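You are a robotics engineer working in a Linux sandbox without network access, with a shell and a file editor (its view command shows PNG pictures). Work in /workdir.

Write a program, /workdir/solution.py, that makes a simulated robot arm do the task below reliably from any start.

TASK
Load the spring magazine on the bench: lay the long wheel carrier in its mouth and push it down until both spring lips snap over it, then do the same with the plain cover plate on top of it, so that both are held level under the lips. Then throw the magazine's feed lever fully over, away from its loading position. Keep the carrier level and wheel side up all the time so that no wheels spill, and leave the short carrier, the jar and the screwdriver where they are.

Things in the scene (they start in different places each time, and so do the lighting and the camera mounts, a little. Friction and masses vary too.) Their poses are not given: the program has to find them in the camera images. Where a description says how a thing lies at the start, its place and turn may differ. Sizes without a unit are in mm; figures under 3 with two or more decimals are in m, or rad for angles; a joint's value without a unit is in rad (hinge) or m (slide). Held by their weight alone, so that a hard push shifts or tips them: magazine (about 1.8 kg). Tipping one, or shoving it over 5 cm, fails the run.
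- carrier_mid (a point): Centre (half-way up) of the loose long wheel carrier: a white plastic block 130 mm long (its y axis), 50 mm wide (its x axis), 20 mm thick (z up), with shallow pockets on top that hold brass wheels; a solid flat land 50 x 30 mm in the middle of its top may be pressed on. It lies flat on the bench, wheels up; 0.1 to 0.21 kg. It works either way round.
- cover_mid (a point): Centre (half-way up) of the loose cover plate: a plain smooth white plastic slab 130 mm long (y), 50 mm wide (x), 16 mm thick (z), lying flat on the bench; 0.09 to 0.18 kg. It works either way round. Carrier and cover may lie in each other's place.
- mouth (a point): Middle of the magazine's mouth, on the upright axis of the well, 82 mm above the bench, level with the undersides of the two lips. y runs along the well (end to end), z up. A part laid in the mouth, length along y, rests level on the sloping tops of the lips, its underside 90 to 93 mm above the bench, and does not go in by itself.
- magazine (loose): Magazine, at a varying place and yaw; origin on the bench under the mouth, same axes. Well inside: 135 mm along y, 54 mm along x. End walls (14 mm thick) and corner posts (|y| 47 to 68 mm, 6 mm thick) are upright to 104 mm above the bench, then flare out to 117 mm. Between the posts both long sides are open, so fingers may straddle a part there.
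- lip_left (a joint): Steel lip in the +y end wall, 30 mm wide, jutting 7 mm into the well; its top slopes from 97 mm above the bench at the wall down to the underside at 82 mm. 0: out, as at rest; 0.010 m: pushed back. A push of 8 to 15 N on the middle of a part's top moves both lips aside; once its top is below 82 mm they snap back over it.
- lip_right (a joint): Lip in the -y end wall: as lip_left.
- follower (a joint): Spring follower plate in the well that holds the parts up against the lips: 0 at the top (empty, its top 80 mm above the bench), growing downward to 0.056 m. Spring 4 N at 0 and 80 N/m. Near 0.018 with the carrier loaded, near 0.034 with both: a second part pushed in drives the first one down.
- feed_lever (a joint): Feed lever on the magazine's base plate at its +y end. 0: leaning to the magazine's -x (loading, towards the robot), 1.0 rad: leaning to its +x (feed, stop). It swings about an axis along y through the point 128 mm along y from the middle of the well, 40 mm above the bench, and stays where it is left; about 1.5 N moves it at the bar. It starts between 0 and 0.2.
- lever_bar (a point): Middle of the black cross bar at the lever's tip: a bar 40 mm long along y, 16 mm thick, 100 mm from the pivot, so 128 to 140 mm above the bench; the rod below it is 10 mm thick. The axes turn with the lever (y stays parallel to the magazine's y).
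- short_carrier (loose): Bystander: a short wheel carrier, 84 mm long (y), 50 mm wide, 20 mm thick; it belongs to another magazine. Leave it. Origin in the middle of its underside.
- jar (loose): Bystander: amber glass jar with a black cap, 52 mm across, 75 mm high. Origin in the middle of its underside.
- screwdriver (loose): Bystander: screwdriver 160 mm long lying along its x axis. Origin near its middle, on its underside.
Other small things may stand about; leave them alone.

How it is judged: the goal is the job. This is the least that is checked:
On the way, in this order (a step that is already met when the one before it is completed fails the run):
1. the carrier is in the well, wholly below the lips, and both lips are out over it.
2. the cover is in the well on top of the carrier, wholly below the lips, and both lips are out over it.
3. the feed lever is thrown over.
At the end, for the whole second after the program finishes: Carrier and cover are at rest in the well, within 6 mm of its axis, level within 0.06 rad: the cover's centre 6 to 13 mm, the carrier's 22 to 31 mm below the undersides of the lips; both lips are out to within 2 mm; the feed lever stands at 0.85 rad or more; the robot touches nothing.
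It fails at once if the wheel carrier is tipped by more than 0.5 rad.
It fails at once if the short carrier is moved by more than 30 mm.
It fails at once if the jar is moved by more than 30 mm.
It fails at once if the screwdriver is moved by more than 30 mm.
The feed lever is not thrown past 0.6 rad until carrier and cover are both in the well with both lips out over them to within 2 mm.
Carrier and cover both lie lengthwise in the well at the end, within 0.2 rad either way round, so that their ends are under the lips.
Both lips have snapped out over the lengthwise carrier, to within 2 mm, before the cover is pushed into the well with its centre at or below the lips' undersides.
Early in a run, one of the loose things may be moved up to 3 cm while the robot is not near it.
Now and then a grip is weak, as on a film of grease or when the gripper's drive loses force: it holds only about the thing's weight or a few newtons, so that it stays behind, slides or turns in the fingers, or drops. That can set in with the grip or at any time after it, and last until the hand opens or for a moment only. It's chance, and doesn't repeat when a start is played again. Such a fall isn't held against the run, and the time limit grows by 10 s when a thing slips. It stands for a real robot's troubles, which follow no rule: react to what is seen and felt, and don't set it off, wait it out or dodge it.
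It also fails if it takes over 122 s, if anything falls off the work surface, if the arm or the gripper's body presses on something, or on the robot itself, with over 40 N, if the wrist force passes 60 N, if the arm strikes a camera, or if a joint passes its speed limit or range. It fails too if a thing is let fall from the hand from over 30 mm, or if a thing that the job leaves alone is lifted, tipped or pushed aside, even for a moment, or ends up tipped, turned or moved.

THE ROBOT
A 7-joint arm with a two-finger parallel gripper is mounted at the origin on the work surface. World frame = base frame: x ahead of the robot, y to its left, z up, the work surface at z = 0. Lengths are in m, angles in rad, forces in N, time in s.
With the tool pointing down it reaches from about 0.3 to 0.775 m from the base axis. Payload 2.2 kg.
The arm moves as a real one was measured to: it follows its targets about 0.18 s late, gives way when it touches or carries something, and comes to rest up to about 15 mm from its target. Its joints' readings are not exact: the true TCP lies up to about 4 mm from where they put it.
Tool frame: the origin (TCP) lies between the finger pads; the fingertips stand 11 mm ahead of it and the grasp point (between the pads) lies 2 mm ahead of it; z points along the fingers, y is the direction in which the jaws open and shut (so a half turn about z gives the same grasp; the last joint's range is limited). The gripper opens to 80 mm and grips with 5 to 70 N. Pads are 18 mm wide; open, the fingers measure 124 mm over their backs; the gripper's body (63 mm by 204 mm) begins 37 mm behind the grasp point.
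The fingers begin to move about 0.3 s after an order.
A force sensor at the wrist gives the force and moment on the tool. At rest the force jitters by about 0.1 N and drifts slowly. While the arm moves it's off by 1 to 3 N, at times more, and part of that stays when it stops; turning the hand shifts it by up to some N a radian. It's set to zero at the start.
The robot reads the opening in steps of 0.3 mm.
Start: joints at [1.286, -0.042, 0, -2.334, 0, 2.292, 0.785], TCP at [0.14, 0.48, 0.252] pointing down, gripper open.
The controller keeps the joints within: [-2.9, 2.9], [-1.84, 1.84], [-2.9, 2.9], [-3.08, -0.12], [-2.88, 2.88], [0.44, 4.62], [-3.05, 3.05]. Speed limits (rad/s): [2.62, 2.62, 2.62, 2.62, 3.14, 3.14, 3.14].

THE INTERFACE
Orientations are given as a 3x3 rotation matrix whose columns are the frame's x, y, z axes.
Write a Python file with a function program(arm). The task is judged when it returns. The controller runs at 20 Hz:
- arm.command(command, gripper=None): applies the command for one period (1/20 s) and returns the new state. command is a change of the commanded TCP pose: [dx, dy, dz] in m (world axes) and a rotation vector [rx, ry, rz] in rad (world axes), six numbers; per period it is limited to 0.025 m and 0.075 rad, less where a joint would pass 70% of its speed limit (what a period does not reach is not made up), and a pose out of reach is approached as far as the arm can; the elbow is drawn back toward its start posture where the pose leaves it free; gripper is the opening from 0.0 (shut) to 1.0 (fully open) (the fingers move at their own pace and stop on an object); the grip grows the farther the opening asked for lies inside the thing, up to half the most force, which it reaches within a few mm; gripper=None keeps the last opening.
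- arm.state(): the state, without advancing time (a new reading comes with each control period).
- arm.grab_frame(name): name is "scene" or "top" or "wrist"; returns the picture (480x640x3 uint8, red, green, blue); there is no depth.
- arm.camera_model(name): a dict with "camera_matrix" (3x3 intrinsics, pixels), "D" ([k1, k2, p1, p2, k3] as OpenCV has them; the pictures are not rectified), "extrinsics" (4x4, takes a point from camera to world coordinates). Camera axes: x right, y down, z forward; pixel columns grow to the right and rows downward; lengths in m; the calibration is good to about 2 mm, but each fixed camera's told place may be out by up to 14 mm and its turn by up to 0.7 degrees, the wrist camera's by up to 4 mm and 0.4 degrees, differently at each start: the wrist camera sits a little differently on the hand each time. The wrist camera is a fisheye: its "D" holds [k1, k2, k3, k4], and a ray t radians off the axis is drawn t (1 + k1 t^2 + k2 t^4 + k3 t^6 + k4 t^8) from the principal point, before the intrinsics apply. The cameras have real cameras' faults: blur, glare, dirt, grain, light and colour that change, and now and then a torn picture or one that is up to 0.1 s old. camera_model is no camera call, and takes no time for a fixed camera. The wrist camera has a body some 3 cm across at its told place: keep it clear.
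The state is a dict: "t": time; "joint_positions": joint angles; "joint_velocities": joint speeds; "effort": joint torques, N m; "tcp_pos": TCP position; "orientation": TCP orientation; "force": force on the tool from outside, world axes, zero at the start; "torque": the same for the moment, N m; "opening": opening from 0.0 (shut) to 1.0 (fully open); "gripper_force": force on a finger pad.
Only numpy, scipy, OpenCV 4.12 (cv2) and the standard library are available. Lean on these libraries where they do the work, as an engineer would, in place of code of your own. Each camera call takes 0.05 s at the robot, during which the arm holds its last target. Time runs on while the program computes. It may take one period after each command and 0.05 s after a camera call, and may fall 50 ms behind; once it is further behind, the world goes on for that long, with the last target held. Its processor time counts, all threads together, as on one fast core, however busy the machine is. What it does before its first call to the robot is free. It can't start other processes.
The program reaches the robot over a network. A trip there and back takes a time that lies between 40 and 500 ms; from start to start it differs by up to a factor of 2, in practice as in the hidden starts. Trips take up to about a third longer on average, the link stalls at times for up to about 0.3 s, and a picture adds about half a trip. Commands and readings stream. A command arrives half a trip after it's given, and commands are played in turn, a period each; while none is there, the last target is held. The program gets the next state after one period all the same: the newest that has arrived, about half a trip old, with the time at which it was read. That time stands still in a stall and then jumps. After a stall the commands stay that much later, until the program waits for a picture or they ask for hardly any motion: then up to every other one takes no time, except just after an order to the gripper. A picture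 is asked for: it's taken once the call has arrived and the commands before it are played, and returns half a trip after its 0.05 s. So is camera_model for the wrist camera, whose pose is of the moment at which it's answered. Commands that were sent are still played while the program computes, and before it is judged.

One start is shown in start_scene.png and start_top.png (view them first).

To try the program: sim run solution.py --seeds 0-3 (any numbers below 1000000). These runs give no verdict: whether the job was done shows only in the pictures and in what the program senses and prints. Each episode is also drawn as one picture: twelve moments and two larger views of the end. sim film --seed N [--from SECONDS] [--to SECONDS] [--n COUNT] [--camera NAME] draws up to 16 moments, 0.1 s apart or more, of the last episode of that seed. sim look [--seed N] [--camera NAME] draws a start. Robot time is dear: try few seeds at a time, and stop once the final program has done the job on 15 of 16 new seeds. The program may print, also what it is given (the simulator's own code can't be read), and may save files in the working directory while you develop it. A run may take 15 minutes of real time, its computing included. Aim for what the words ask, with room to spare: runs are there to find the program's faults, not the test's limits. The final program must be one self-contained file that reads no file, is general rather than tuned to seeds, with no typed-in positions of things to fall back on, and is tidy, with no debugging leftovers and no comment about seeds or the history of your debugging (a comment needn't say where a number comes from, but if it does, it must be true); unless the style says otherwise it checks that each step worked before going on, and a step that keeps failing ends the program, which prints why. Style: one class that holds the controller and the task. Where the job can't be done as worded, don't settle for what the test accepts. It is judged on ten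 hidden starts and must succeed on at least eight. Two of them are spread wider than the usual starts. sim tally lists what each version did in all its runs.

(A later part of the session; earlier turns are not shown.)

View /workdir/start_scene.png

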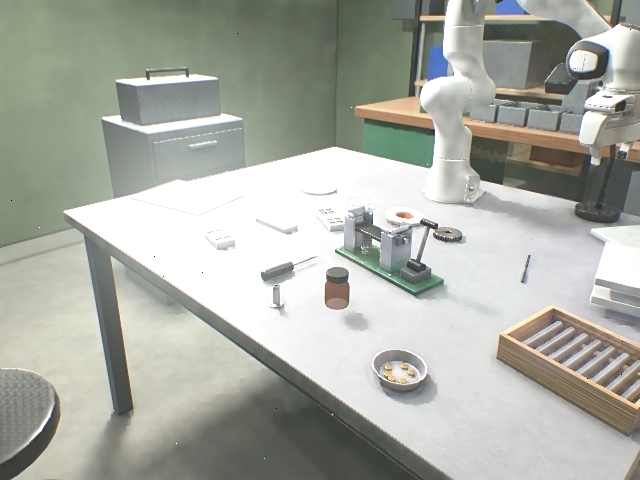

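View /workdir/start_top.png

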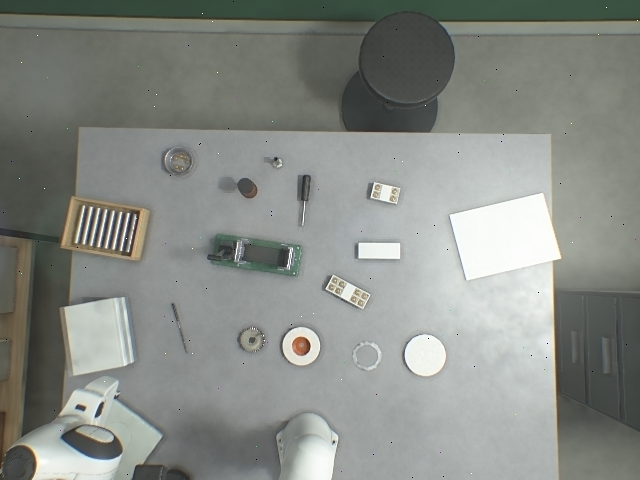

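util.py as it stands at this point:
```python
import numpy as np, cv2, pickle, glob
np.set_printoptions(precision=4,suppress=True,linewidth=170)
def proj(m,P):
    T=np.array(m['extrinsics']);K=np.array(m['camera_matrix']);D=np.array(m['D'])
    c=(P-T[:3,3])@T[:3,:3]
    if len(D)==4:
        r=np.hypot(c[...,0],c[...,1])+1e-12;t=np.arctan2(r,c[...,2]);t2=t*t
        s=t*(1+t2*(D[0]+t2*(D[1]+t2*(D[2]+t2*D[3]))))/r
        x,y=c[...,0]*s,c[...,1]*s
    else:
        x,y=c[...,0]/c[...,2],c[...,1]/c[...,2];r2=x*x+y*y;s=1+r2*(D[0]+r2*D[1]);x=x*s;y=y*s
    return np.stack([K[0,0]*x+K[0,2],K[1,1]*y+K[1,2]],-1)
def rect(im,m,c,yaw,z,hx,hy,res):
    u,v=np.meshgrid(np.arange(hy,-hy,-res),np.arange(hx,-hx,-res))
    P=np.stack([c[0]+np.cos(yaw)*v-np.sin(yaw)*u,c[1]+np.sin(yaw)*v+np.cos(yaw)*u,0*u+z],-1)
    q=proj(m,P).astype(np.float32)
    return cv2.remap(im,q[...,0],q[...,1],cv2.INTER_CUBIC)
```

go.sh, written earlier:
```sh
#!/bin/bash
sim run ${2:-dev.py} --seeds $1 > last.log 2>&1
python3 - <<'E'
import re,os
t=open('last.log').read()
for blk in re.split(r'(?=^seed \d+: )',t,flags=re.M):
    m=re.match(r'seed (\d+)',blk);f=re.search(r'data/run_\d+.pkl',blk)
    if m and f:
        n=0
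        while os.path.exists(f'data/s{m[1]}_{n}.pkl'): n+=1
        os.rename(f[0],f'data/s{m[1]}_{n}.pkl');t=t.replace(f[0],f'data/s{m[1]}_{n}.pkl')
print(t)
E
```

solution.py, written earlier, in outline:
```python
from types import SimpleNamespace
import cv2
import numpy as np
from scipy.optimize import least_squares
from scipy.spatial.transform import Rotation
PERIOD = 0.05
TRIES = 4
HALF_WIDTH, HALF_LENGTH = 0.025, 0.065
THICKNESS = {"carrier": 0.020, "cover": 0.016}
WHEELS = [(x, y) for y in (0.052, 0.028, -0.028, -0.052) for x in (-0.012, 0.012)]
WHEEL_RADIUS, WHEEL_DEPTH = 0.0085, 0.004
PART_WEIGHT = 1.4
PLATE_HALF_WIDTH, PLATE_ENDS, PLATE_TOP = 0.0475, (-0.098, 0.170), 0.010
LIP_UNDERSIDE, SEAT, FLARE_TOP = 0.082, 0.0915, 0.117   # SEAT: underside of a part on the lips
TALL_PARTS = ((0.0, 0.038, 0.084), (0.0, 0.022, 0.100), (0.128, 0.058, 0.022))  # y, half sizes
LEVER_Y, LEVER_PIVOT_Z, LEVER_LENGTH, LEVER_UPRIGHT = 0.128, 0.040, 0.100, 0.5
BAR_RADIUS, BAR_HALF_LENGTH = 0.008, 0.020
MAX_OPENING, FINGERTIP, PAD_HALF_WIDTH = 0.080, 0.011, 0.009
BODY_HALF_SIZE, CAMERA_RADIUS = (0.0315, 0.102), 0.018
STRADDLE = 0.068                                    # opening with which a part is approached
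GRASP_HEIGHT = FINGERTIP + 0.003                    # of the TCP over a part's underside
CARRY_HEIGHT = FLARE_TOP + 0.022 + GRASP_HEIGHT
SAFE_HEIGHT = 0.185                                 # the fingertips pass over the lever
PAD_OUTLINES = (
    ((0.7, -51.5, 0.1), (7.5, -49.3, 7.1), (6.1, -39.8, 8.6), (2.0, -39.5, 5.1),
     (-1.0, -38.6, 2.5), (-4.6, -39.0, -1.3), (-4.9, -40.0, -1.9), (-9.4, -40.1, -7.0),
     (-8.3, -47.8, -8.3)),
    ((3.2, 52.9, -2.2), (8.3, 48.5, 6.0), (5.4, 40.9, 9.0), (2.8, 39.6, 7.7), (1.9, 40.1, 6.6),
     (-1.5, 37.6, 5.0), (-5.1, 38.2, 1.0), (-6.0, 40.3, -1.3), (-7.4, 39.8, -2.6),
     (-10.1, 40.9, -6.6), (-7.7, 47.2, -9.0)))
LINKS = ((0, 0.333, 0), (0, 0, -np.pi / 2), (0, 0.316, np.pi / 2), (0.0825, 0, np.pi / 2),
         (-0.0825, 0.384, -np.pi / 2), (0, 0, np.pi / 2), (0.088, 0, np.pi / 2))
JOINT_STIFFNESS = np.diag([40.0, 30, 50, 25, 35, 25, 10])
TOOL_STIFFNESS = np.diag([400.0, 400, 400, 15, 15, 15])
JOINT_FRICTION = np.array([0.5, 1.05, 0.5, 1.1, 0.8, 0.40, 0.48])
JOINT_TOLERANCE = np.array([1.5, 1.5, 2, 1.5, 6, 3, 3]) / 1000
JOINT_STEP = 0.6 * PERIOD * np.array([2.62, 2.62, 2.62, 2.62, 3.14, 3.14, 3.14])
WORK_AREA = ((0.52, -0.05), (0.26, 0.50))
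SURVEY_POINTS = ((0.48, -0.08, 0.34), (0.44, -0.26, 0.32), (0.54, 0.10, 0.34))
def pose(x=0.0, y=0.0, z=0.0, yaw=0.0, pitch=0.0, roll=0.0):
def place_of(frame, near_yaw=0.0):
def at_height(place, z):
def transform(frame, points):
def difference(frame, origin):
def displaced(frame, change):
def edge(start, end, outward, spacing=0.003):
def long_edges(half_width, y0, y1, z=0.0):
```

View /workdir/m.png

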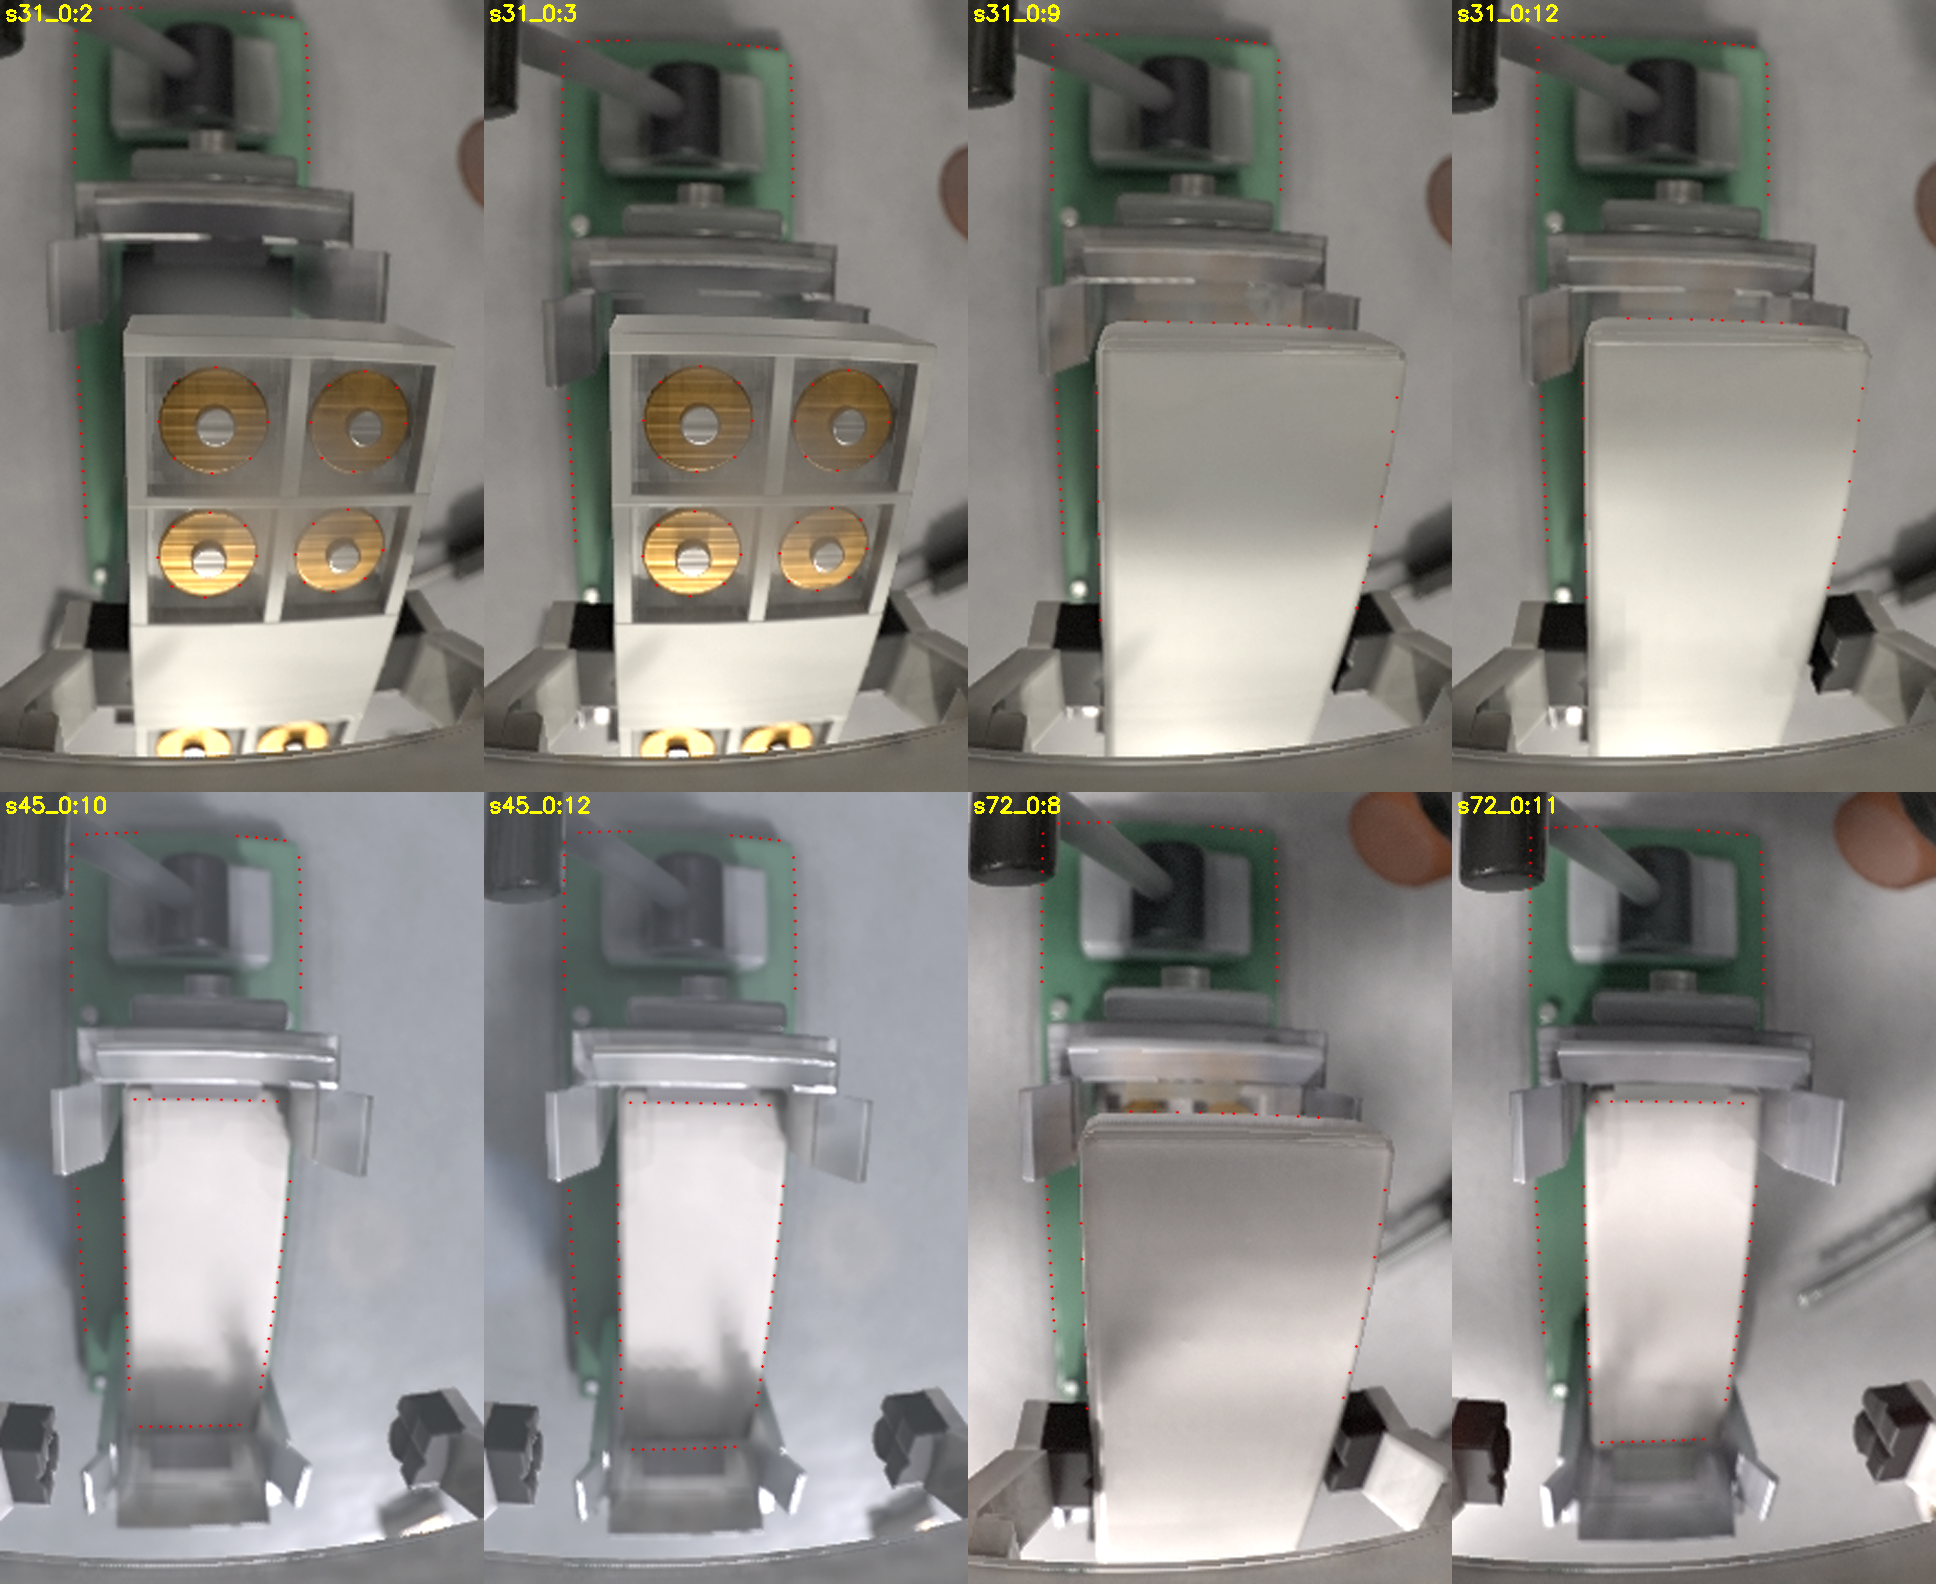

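```bash
cd /workdir; cat > tq.py <<'EOF'
from util import *
import solution as S,itertools,sys
np.set_printoptions(precision=2)
for f in sys.argv[1:]:
    d=pickle.load(open(f'data/{f}.pkl','rb'));G=[(k,list(g)) for k,g in itertools.groupby(d['log'],key=lambda l:l[0] in('lay_in_mouth','release'))]
    for k,g in G:
        if not k or len(g)<30: continue
        M=[n[2] for n in d['notes'] if n[0]=='magazine' and d['shots'][n[1]]['state']['t']<g[0][4]['t']+.1][-1];R=M[:3,:3]
        g=[l for l in g if l[4]['gripper_force']>20]
        free=[l for l in g if 0.124<l[3][2]<0.14]
        F0=np.mean([l[4]['force'] for l in free],0);T0=np.mean([l[4]['torque'] for l in free],0)
        l=max(g,key=lambda l:l[4]['force'][2]);F=(l[4]['force']-F0)@R;T=(l[4]['torque']-T0)@R
        h=S.place_of(np.linalg.inv(M)@S.pose(*l[3]))*1e3;gg=S.place_of(np.linalg.inv(M)@S.pose(*l[1]))*1e3
        print(f,'%.1f'%l[4]['t'],'hand',h,'goal',gg[:2],'F',F,'T',T,'contact y,x %.0f %.0f'%(T[0]/F[2]*1e3,-T[1]/F[2]*1e3))
EOF
python3 tq.py s31_0 s72_0 s45_0 s39_0 s7_0 s9_0 s25_0 s18_0
```

```text
s31_0 18.7 hand [ -0.44  -0.17 115.61  -1.09  32.73  -0.58] goal [-0.1   0.63] F [-5.36 -2.11 12.04] T [-0.75  0.88  0.04] contact y,x -62 -73
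s31_0 23.8 hand [ -1.22   0.64 102.8   -2.25  41.8    1.86] goal [-0.28  0.78] F [-1.28  0.27  3.76] T [0.05 0.2  0.04] contact y,x 14 -52
s31_0 63.2 hand [ -0.04  -0.06 113.81   0.97  -2.71  -1.62] goal [-0.    0.81] F [-4.45 -1.11  8.26] T [-0.28  0.86  0.06] contact y,x -34 -104
s31_0 68.9 hand [  0.08  -0.12 113.67   0.59  -2.24  -1.51] goal [0.   0.81] F [-4.87 -1.86  8.91] T [-0.33  0.85  0.13] contact y,x -37 -96
s31_0 75.6 hand [  0.07  -0.06 113.68  -0.27  -1.84  -1.39] goal [-0.    0.41] F [-4.44 -1.37  8.74] T [-0.33  0.82  0.13] contact y,x -38 -94
s31_0 95.5 hand [ -0.85  -0.61 111.46  -1.63  45.66   1.05] goal [-0.2   0.16] F [0.39 1.98 1.48] T [0.34 0.1  0.04] contact y,x 229 -65
s72_0 34.3 hand [ -0.69  -2.08 105.08  -3.66  22.95  -0.69] goal [-0.54 -1.02] F [-1.1  -0.12  3.16] T [ 0.    0.23 -0.  ] contact y,x 1 -72
s72_0 59.8 hand [  1.08   0.44 116.82  -4.41   0.18  -4.43] goal [0.   1.04] F [-5.72 -2.74 12.76] T [-0.34  1.06  0.07] contact y,x -27 -83
s72_0 63.8 hand [ -0.54  -0.59 104.59  -4.63  -0.99   1.78] goal [0.   1.36] F [-0.38 -0.11  2.9 ] T [0.03 0.24 0.02] contact y,x 11 -82
s45_0 32.9 hand [ -0.49   0.15 103.46  -1.85  27.28  -0.37] goal [-0.21 -0.65] F [-0.    0.53  2.67] T [ 0.26  0.1  -0.01] contact y,x 96 -38
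s45_0 57.5 hand [  0.56   0.21 116.42  -4.17  -1.23  -6.9 ] goal [0.   0.26] F [-3.47  0.44  7.76] T [ 0.5   0.57 -0.01] contact y,x 65 -73
s39_0 23.1 hand [ -0.77   0.58 103.38   2.23  -3.16  -3.43] goal [-0.32 -0.55] F [-0.95 -0.15  3.21] T [ 0.07  0.23 -0.01] contact y,x 21 -71
s39_0 60.3 hand [  0.27   0.2  106.69  -0.12   2.    -1.22] goal [0.   0.83] F [-1.09  0.62  3.94] T [-0.01  0.17  0.02] contact y,x -3 -42
s7_0 23.2 hand [ -1.3    0.97 104.03  -1.51  53.32   0.38] goal [-0.41  0.37] F [-1.38  0.02  3.21] T [ 0.06  0.25 -0.  ] contact y,x 20 -78
s7_0 48.2 hand [ -0.63  -2.55 112.13  -0.57 -61.46   0.33] goal [-0.15 -3.77] F [-1.58  0.27  5.25] T [-0.34  0.17 -0.08] contact y,x -64 -33
s9_0 22.9 hand [ -1.51  -0.96 103.35  -6.4   -2.16   2.92] goal [-0.3  -0.56] F [-0.57  0.55  2.24] T [0.14 0.02 0.02] contact y,x 64 -8
s9_0 45.2 hand [  0.39   3.58 113.62  -4.     1.84  -1.99] goal [0.12 1.95] F [-3.84 -0.37  6.76] T [ 0.33  0.75 -0.02] contact y,x 49 -112
s25_0 28.1 hand [ -0.83   0.08 103.41  -2.14  14.    -0.56] goal [-0.81  0.99] F [-0.87 -0.43  2.89] T [-0.1   0.14  0.04] contact y,x -35 -47
s25_0 55.4 hand [ -0.01   3.3  109.62   0.86 -90.65  -4.04] goal [-0.18  2.61] F [-0.83 -0.84  0.69] T [-0.24  0.03  0.  ] contact y,x -349 -38
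s18_0 24.5 hand [  0.05  -1.38 112.21  -2.07   9.17  -4.43] goal [-0.81 -0.48] F [-5.03 -2.33  8.35] T [-0.12  0.82  0.  ] contact y,x -14 -98
s18_0 53.2 hand [  0.06  -1.2  111.96  -2.34  18.74  -3.47] goal [-0.75 -0.56] F [-3.84 -2.86  7.56] T [-0.14  0.67  0.03] contact y,x -18 -88
```

```bash
cd /workdir; cat > probe_tail.py <<'EOF'

def _lay(self,name,held):
    view=self.view_mouth(0.039);held=self.part_in_hand(view,name,held)
    hp=lambda u,x,y: place_of(self.magazine@pose(x,y,u+THICKNESS[name])@np.linalg.inv(held))
    M=self.magazine.copy()
    self.move(hp(0.135,0,0));self.move(hp(0.119,0,0),speed=0.05);self.settle(axes=(1,1,0));self.locate_magazine(self.look(),0.006);self.magazine=M
    R=M[:3,:3]
    for x,y in [(0,0)]+[(k*.001,0) for k in (-5,-3.5,-2.5,-1.5,1,2,3.5,5)]+[(-.001,k*.001) for k in (-6,-4,-2.5,-1.5,1.5,2.5,4,6)]:
        self.move(hp(0.121,x,y),speed=0.1);self.settle(0.001,1.2,axes=(1,1,0));F0=self.state['force'];T0=self.state['torque']
        n=len(self.log)
        self.move(hp(0.093,x,y),speed=0.04);self.wait_for(lambda:False,0.8)
        P=[(place_of(np.linalg.inv(M)@pose(*l[3])@held)-[0,0,THICKNESS[name],0,0,0])*1e3 for l in self.log[n:]]
        i=np.argmin([abs(p[2]-108) for p in P])
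        print('probe %4.1f %4.1f'%(x*1e3,y*1e3),'at108',np.round(P[i][[0,1,3]],1),'end',np.round(P[-1],1),'F',np.round((self.state['force']-F0)@R,1),'T',np.round((self.state['torque']-T0)@R,2))
        if self.state['t']>112: break
        self.move(hp(0.121,x,y),speed=0.1)
    self.move(hp(0.135,0,0));self.part_in_hand(self.look(),name,held)
    raise RuntimeError('probe done')
Dev.lay_in_mouth=_lay
EOF
cat solution.py devtail.py probe_tail.py > dev2.py; ./go.sh 31,18 dev2.py | cut -c1-200
```

```text
seed 31: ran (76.7 s, 0.41 s of it while the program computed)
  peaks (forces smoothed over 0.04 s; joint_speed as a share of its limit): {'wrist_N': 9.66, 'joint_speed': 0.43}
  printed:
       3.6 #0 mount [ 0.4848 -0.084   0.3393 -1.5757] 0.9909 [ 0.0028  0.0025 -0.0008]
       3.6 #0 survey magazine [ 0.58    0.091   0.     -0.1571] 0.6774
       3.6 #0 survey carrier [ 0.583 -0.23   0.02  -0.733] 0.9259
       3.6 #0 survey cover [ 0.529  -0.086   0.016   1.0821] 0.9673
       6.7 #1 bench [ 0.5793 -0.2233  0.0191 -0.7395] 0.9122 [0.8125 0.875  1.     1.     1.     1.     1.     1.    ]
    clearance [[0.128 0.125]]
      14.5 #2 magazine [ 0.5771  0.1021  0.0014 -0.1687] 0.5934 [0.913 1.    0.625 1.   ] [-0.0031  0.0105 -0.0116  0.0014]
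      14.5 #2 hand [ 0.5785  0.0903  0.1618 -0.1721] 0.9885 0.9885 [1.     0.8125 0.8125 0.9375] [ 0.0001  0.0004 -0.0043 -0.0199]
      16.8 #3 magazine [ 0.5765  0.1025  0.0019 -0.1685] 0.6113 [0.913 1.    0.625 1.   ] [-0.0007  0.0003  0.0002  0.0005]
    probe  0.0  0.0 at108 [-0.1 -0.8 -3. ] end [ -0.2  -0.6 105.6  -2.6  -5.   -0.5] F [-3.4 -2.4  9.2] T [-0.68  0.61 -0.03]
    probe -5.0  0.0 at108 [-5.4 -0.7 -1.6] end [-4.8 -0.1 93.4 -1.1 -2.4 -0.1] F [-1.  -0.7  2.5] T [0.02 0.24 0.02]
    probe -3.5  0.0 at108 [-4.5 -0.9 -2.7] end [-4.4 -0.2 93.4 -1.7 -2.2  2.7] F [-1.5  0.   2.7] T [-0.    0.27  0.02]
    probe -2.5  0.0 at108 [-3.6 -1.1 -2.4] end [-3.3 -0.2 93.5 -1.3 -2.9  2.6] F [-1.1  0.1  1.6] T [-0.03  0.18 -0.01]
    probe -1.5  0.0 at108 [-2.6 -0.8 -2.5] end [-2.4 -0.2 93.5 -1.7 -2.7  2.3] F [-0.1 -0.1  1.6] T [-0.01  0.2   0.01]
    probe  1.0  0.0 at108 [-0.1 -0.6 -2.4] end [  0.   -0.5 105.7  -2.4  -4.3   3.7] F [-5.1 -0.8  8.9] T [-0.44  0.87 -0.02]
    probe  2.0  0.0 at108 [ 0.7 -0.4 -2.4] end [  0.4  -0.5 105.8  -1.1  -4.9   5.9] F [-5.3 -0.7  9. ] T [-0.4   1.03  0.06]
    probe  3.5  0.0 at108 [ 1.8 -0.4 -2.1] end [  2.   -0.3 106.2   1.7  -4.7   5.7] F [-5.6 -2.   8.2] T [-0.42  1.03  0.14]
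    probe  5.0  0.0 at108 [ 3.3 -0.5  0.4] end [  3.5  -0.5 106.3   3.2  -4.7   5.3] F [-4.7 -1.8  9.1] T [-0.32  1.02  0.2 ]
    probe -1.0 -6.0 at108 [-1.3 -4.5  0.6] end [ -0.8  -3.4 104.1   1.7  -0.1  -5.3] F [-2.5  2.6  7.9] T [ 0.12  0.48 -0.07]
    probe -1.0 -4.0 at108 [-1.6 -4.9  0.3] end [ -1.   -3.1 103.9   2.6  -1.4  -3.9] F [-1.6 -0.3  7.9] T [-0.48  0.3  -0.08]
    probe -1.0 -2.5 at108 [-1.3 -3.4  2.6] end [ -0.4  -2.9 103.7   2.6  -1.7  -3.1] F [-1.9  0.1  7.5] T [-0.49  0.35 -0.08]
    probe -1.0 -1.5 at108 [-1.3 -3.   2.1] end [-1.  -0.8 93.5  4.8 -2.  -1.5] F [-0.1 -0.5  2.5] T [-0.02  0.13  0.03]
    probe -1.0  1.5 at108 [-1.3  1.1 -0.8] end [-0.5 -0.6 93.7 -3.3 -2.5 -1. ] F [ 1.  -1.6  1.9] T [-0.26 -0.08  0.07]
    probe -1.0  2.5 at108 [-1.4  1.2  0.7] end [-0.6 -0.1 94.3 -2.1 -3.7 -0.9] F [-0.1 -2.1  2.2] T [-0.31 -0.01  0.01]
    probe -1.0  4.0 at108 [-0.5  3.1  2.5] end [  0.1   2.6 104.7   1.3  -2.3  -4.1] F [-2.5 -3.9  8.6] T [-0.15  0.56  0.2 ]
    probe -1.0  6.0 at108 [-1.5  3.5 -3. ] end [  0.1   2.5 104.7  -1.7  -2.8  -2.3] F [-2.5 -3.1  8.7] T [-0.13  0.55  0.23]
      75.2 #4 hand [ 0.5796  0.102   0.1567 -0.1744] 0.9869 0.9871 [1.     0.9375 0.8125 0.875 ] [ 0.0003 -0.0002 -0.     -0.0264]
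    giving up: probe done
    data/s31_1.pkl
seed 18: ran (79.81 s, 0.43 s of it while the program computed)
  peaks (forces smoothed over 0.04 s; joint_speed as a share of its limit): {'wrist_N': 10.65, 'joint_speed': 0.41}
  printed:
       4.2 #0 mount [ 0.481  -0.0817  0.3427 -1.5778] 0.7191 [ 0.0005 -0.001   0.0023]
       4.2 #0 survey magazine [ 0.535   0.145   0.     -0.3142] 0.3868
       4.2 #0 survey carrier [ 0.586  -0.365   0.02   -0.8029] 0.9001
       4.2 #0 survey cover [ 0.493  -0.143   0.016  -0.6632] 0.9852
       7.8 #1 bench [ 0.584  -0.3568  0.0185 -0.7772] 0.9269 [0.625  0.875  0.6875 0.9375 0.75   0.8125 0.6875 0.625 ]
    clearance [[0.306 0.325]]
      15.5 #2 magazine [ 0.5325  0.1541  0.0023 -0.3131] 0.4527 [0.7826 1.     0.5    1.    ] [-0.0053  0.0079  0.001   0.0023]
      15.5 #2 hand [ 0.5338  0.1435  0.1605 -0.3252] 0.9635 0.9674 [1.   0.75 1.   1.  ] [ 0.0002  0.0013 -0.0039 -0.0048]
      17.8 #3 magazine [ 0.532   0.1548  0.0024 -0.3111] 0.4773 [0.7826 1.     0.5    1.    ] [-0.001   0.0005  0.0021  0.0001]
    probe  0.0  0.0 at108 [ 0.8 -1.2 -4.4] end [  0.6  -0.7 103.1  -3.5  -4.5  -4. ] F [-4.1 -3.5 10. ] T [-0.63  0.6   0.04]
    probe -5.0  0.0 at108 [-5.2 -0.4 -2.9] end [-3.9 -0.7 92.  -3.8 -2.2  0.2] F [ 0.4 -0.   0.1] T [ 0.03 -0.02  0.04]
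    probe -3.5  0.0 at108 [-3.6 -0.9 -2.1] end [-3.6 -0.7 92.  -2.4 -2.1  0.7] F [-0.3  0.1  0.4] T [ 0.01 -0.   -0.  ]
    probe -2.5  0.0 at108 [-1.7 -0.6 -2.6] end [-2.8 -0.5 91.7 -1.9 -1.6  0.5] F [-0.4  0.1 -0.1] T [0.02 0.01 0.01]
    probe -1.5  0.0 at108 [-1.2 -0.8 -2.9] end [-1.4 -0.6 91.7 -2.6 -1.6 -0.4] F [-0.5  0.2  0.2] T [0.06 0.   0.01]
    probe  1.0  0.0 at108 [ 0.8 -0.8 -3.1] end [  1.   -0.4 103.2  -2.5  -2.3  -0.4] F [-5.7 -2.   9.7] T [-0.47  0.93  0.  ]
    probe  2.0  0.0 at108 [ 1.4 -0.6 -2.8] end [  1.2  -0.5 103.3  -2.   -3.8   1.4] F [-4.8 -1.4  7.4] T [-0.35  0.83  0.03]
    probe  3.5  0.0 at108 [ 2.9 -0.2 -2.6] end [  1.8   0.1 103.4  -0.3  -5.2   3.5] F [-4.4 -2.4  7.4] T [-0.42  0.89  0.04]
    probe  5.0  0.0 at108 [ 4.2 -0.1 -2.5] end [  3.1   0.3 103.4   1.5  -5.2   3.8] F [-5.3 -2.3  7.2] T [-0.4   0.9   0.07]
    probe -1.0 -6.0 at108 [-1.5 -5.6 -1.9] end [ -0.4  -3.5 102.6  -0.2   4.7  -9.6] F [-1.7  1.7  7.2] T [-0.07  0.52 -0.08]
    probe -1.0 -4.0 at108 [-0.1 -4.8 -1.9] end [ -0.   -3.2 102.4   0.    1.5  -5.7] F [-1.2  0.5  6.7] T [-0.35  0.31 -0.06]
    probe -1.0 -2.5 at108 [-0.  -3.3  0.1] end [  0.1  -2.9 101.8   0.4   0.1  -3.6] F [-1.2 -0.7  6.6] T [-0.56  0.27 -0.07]
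    probe -1.0 -1.5 at108 [ 0.1 -2.3  1.6] end [-0.6 -1.4 92.7  3.2 -0.3 -2.4] F [0.4 0.9 1.1] T [ 0.11 -0.02  0.01]
    probe -1.0  1.5 at108 [-0.6  1.6 -0.8] end [-0.2  0.7 93.2 -2.8 -1.7 -1.2] F [-0.2 -1.1  1.2] T [-0.22  0.03 -0.01]
    probe -1.0  2.5 at108 [-0.8  0.8 -1.7] end [-0.8  0.5 92.7 -2.3 -3.3  0.9] F [ 0.1 -2.6  2.5] T [-0.37  0.09  0.03]
    probe -1.0  4.0 at108 [-0.1  3.4  1.6] end [  0.2   2.9 103.2   0.5  -0.9  -3.5] F [-2.6 -3.8  7.6] T [-0.39  0.62  0.22]
    probe -1.0  6.0 at108 [-0.5  5.4 -1.2] end [  0.9   2.9 103.1  -1.3  -0.7  -4.2] F [-1.7 -4.3  7.2] T [-0.47  0.43  0.14]
      78.3 #4 hand [ 0.5355  0.1545  0.1577 -0.3181] 0.9591 0.9591 [1.     0.9375 1.     1.    ] [ 0.0001 -0.0001 -0.0001 -0.0143]
    giving up: probe done
    data/s18_1.pkl
seed 18 drawn, picture: /workdir/pics/film_21_18.png
seed 31 drawn, picture: /workdir/pics/film_21_31.png
2 run
```

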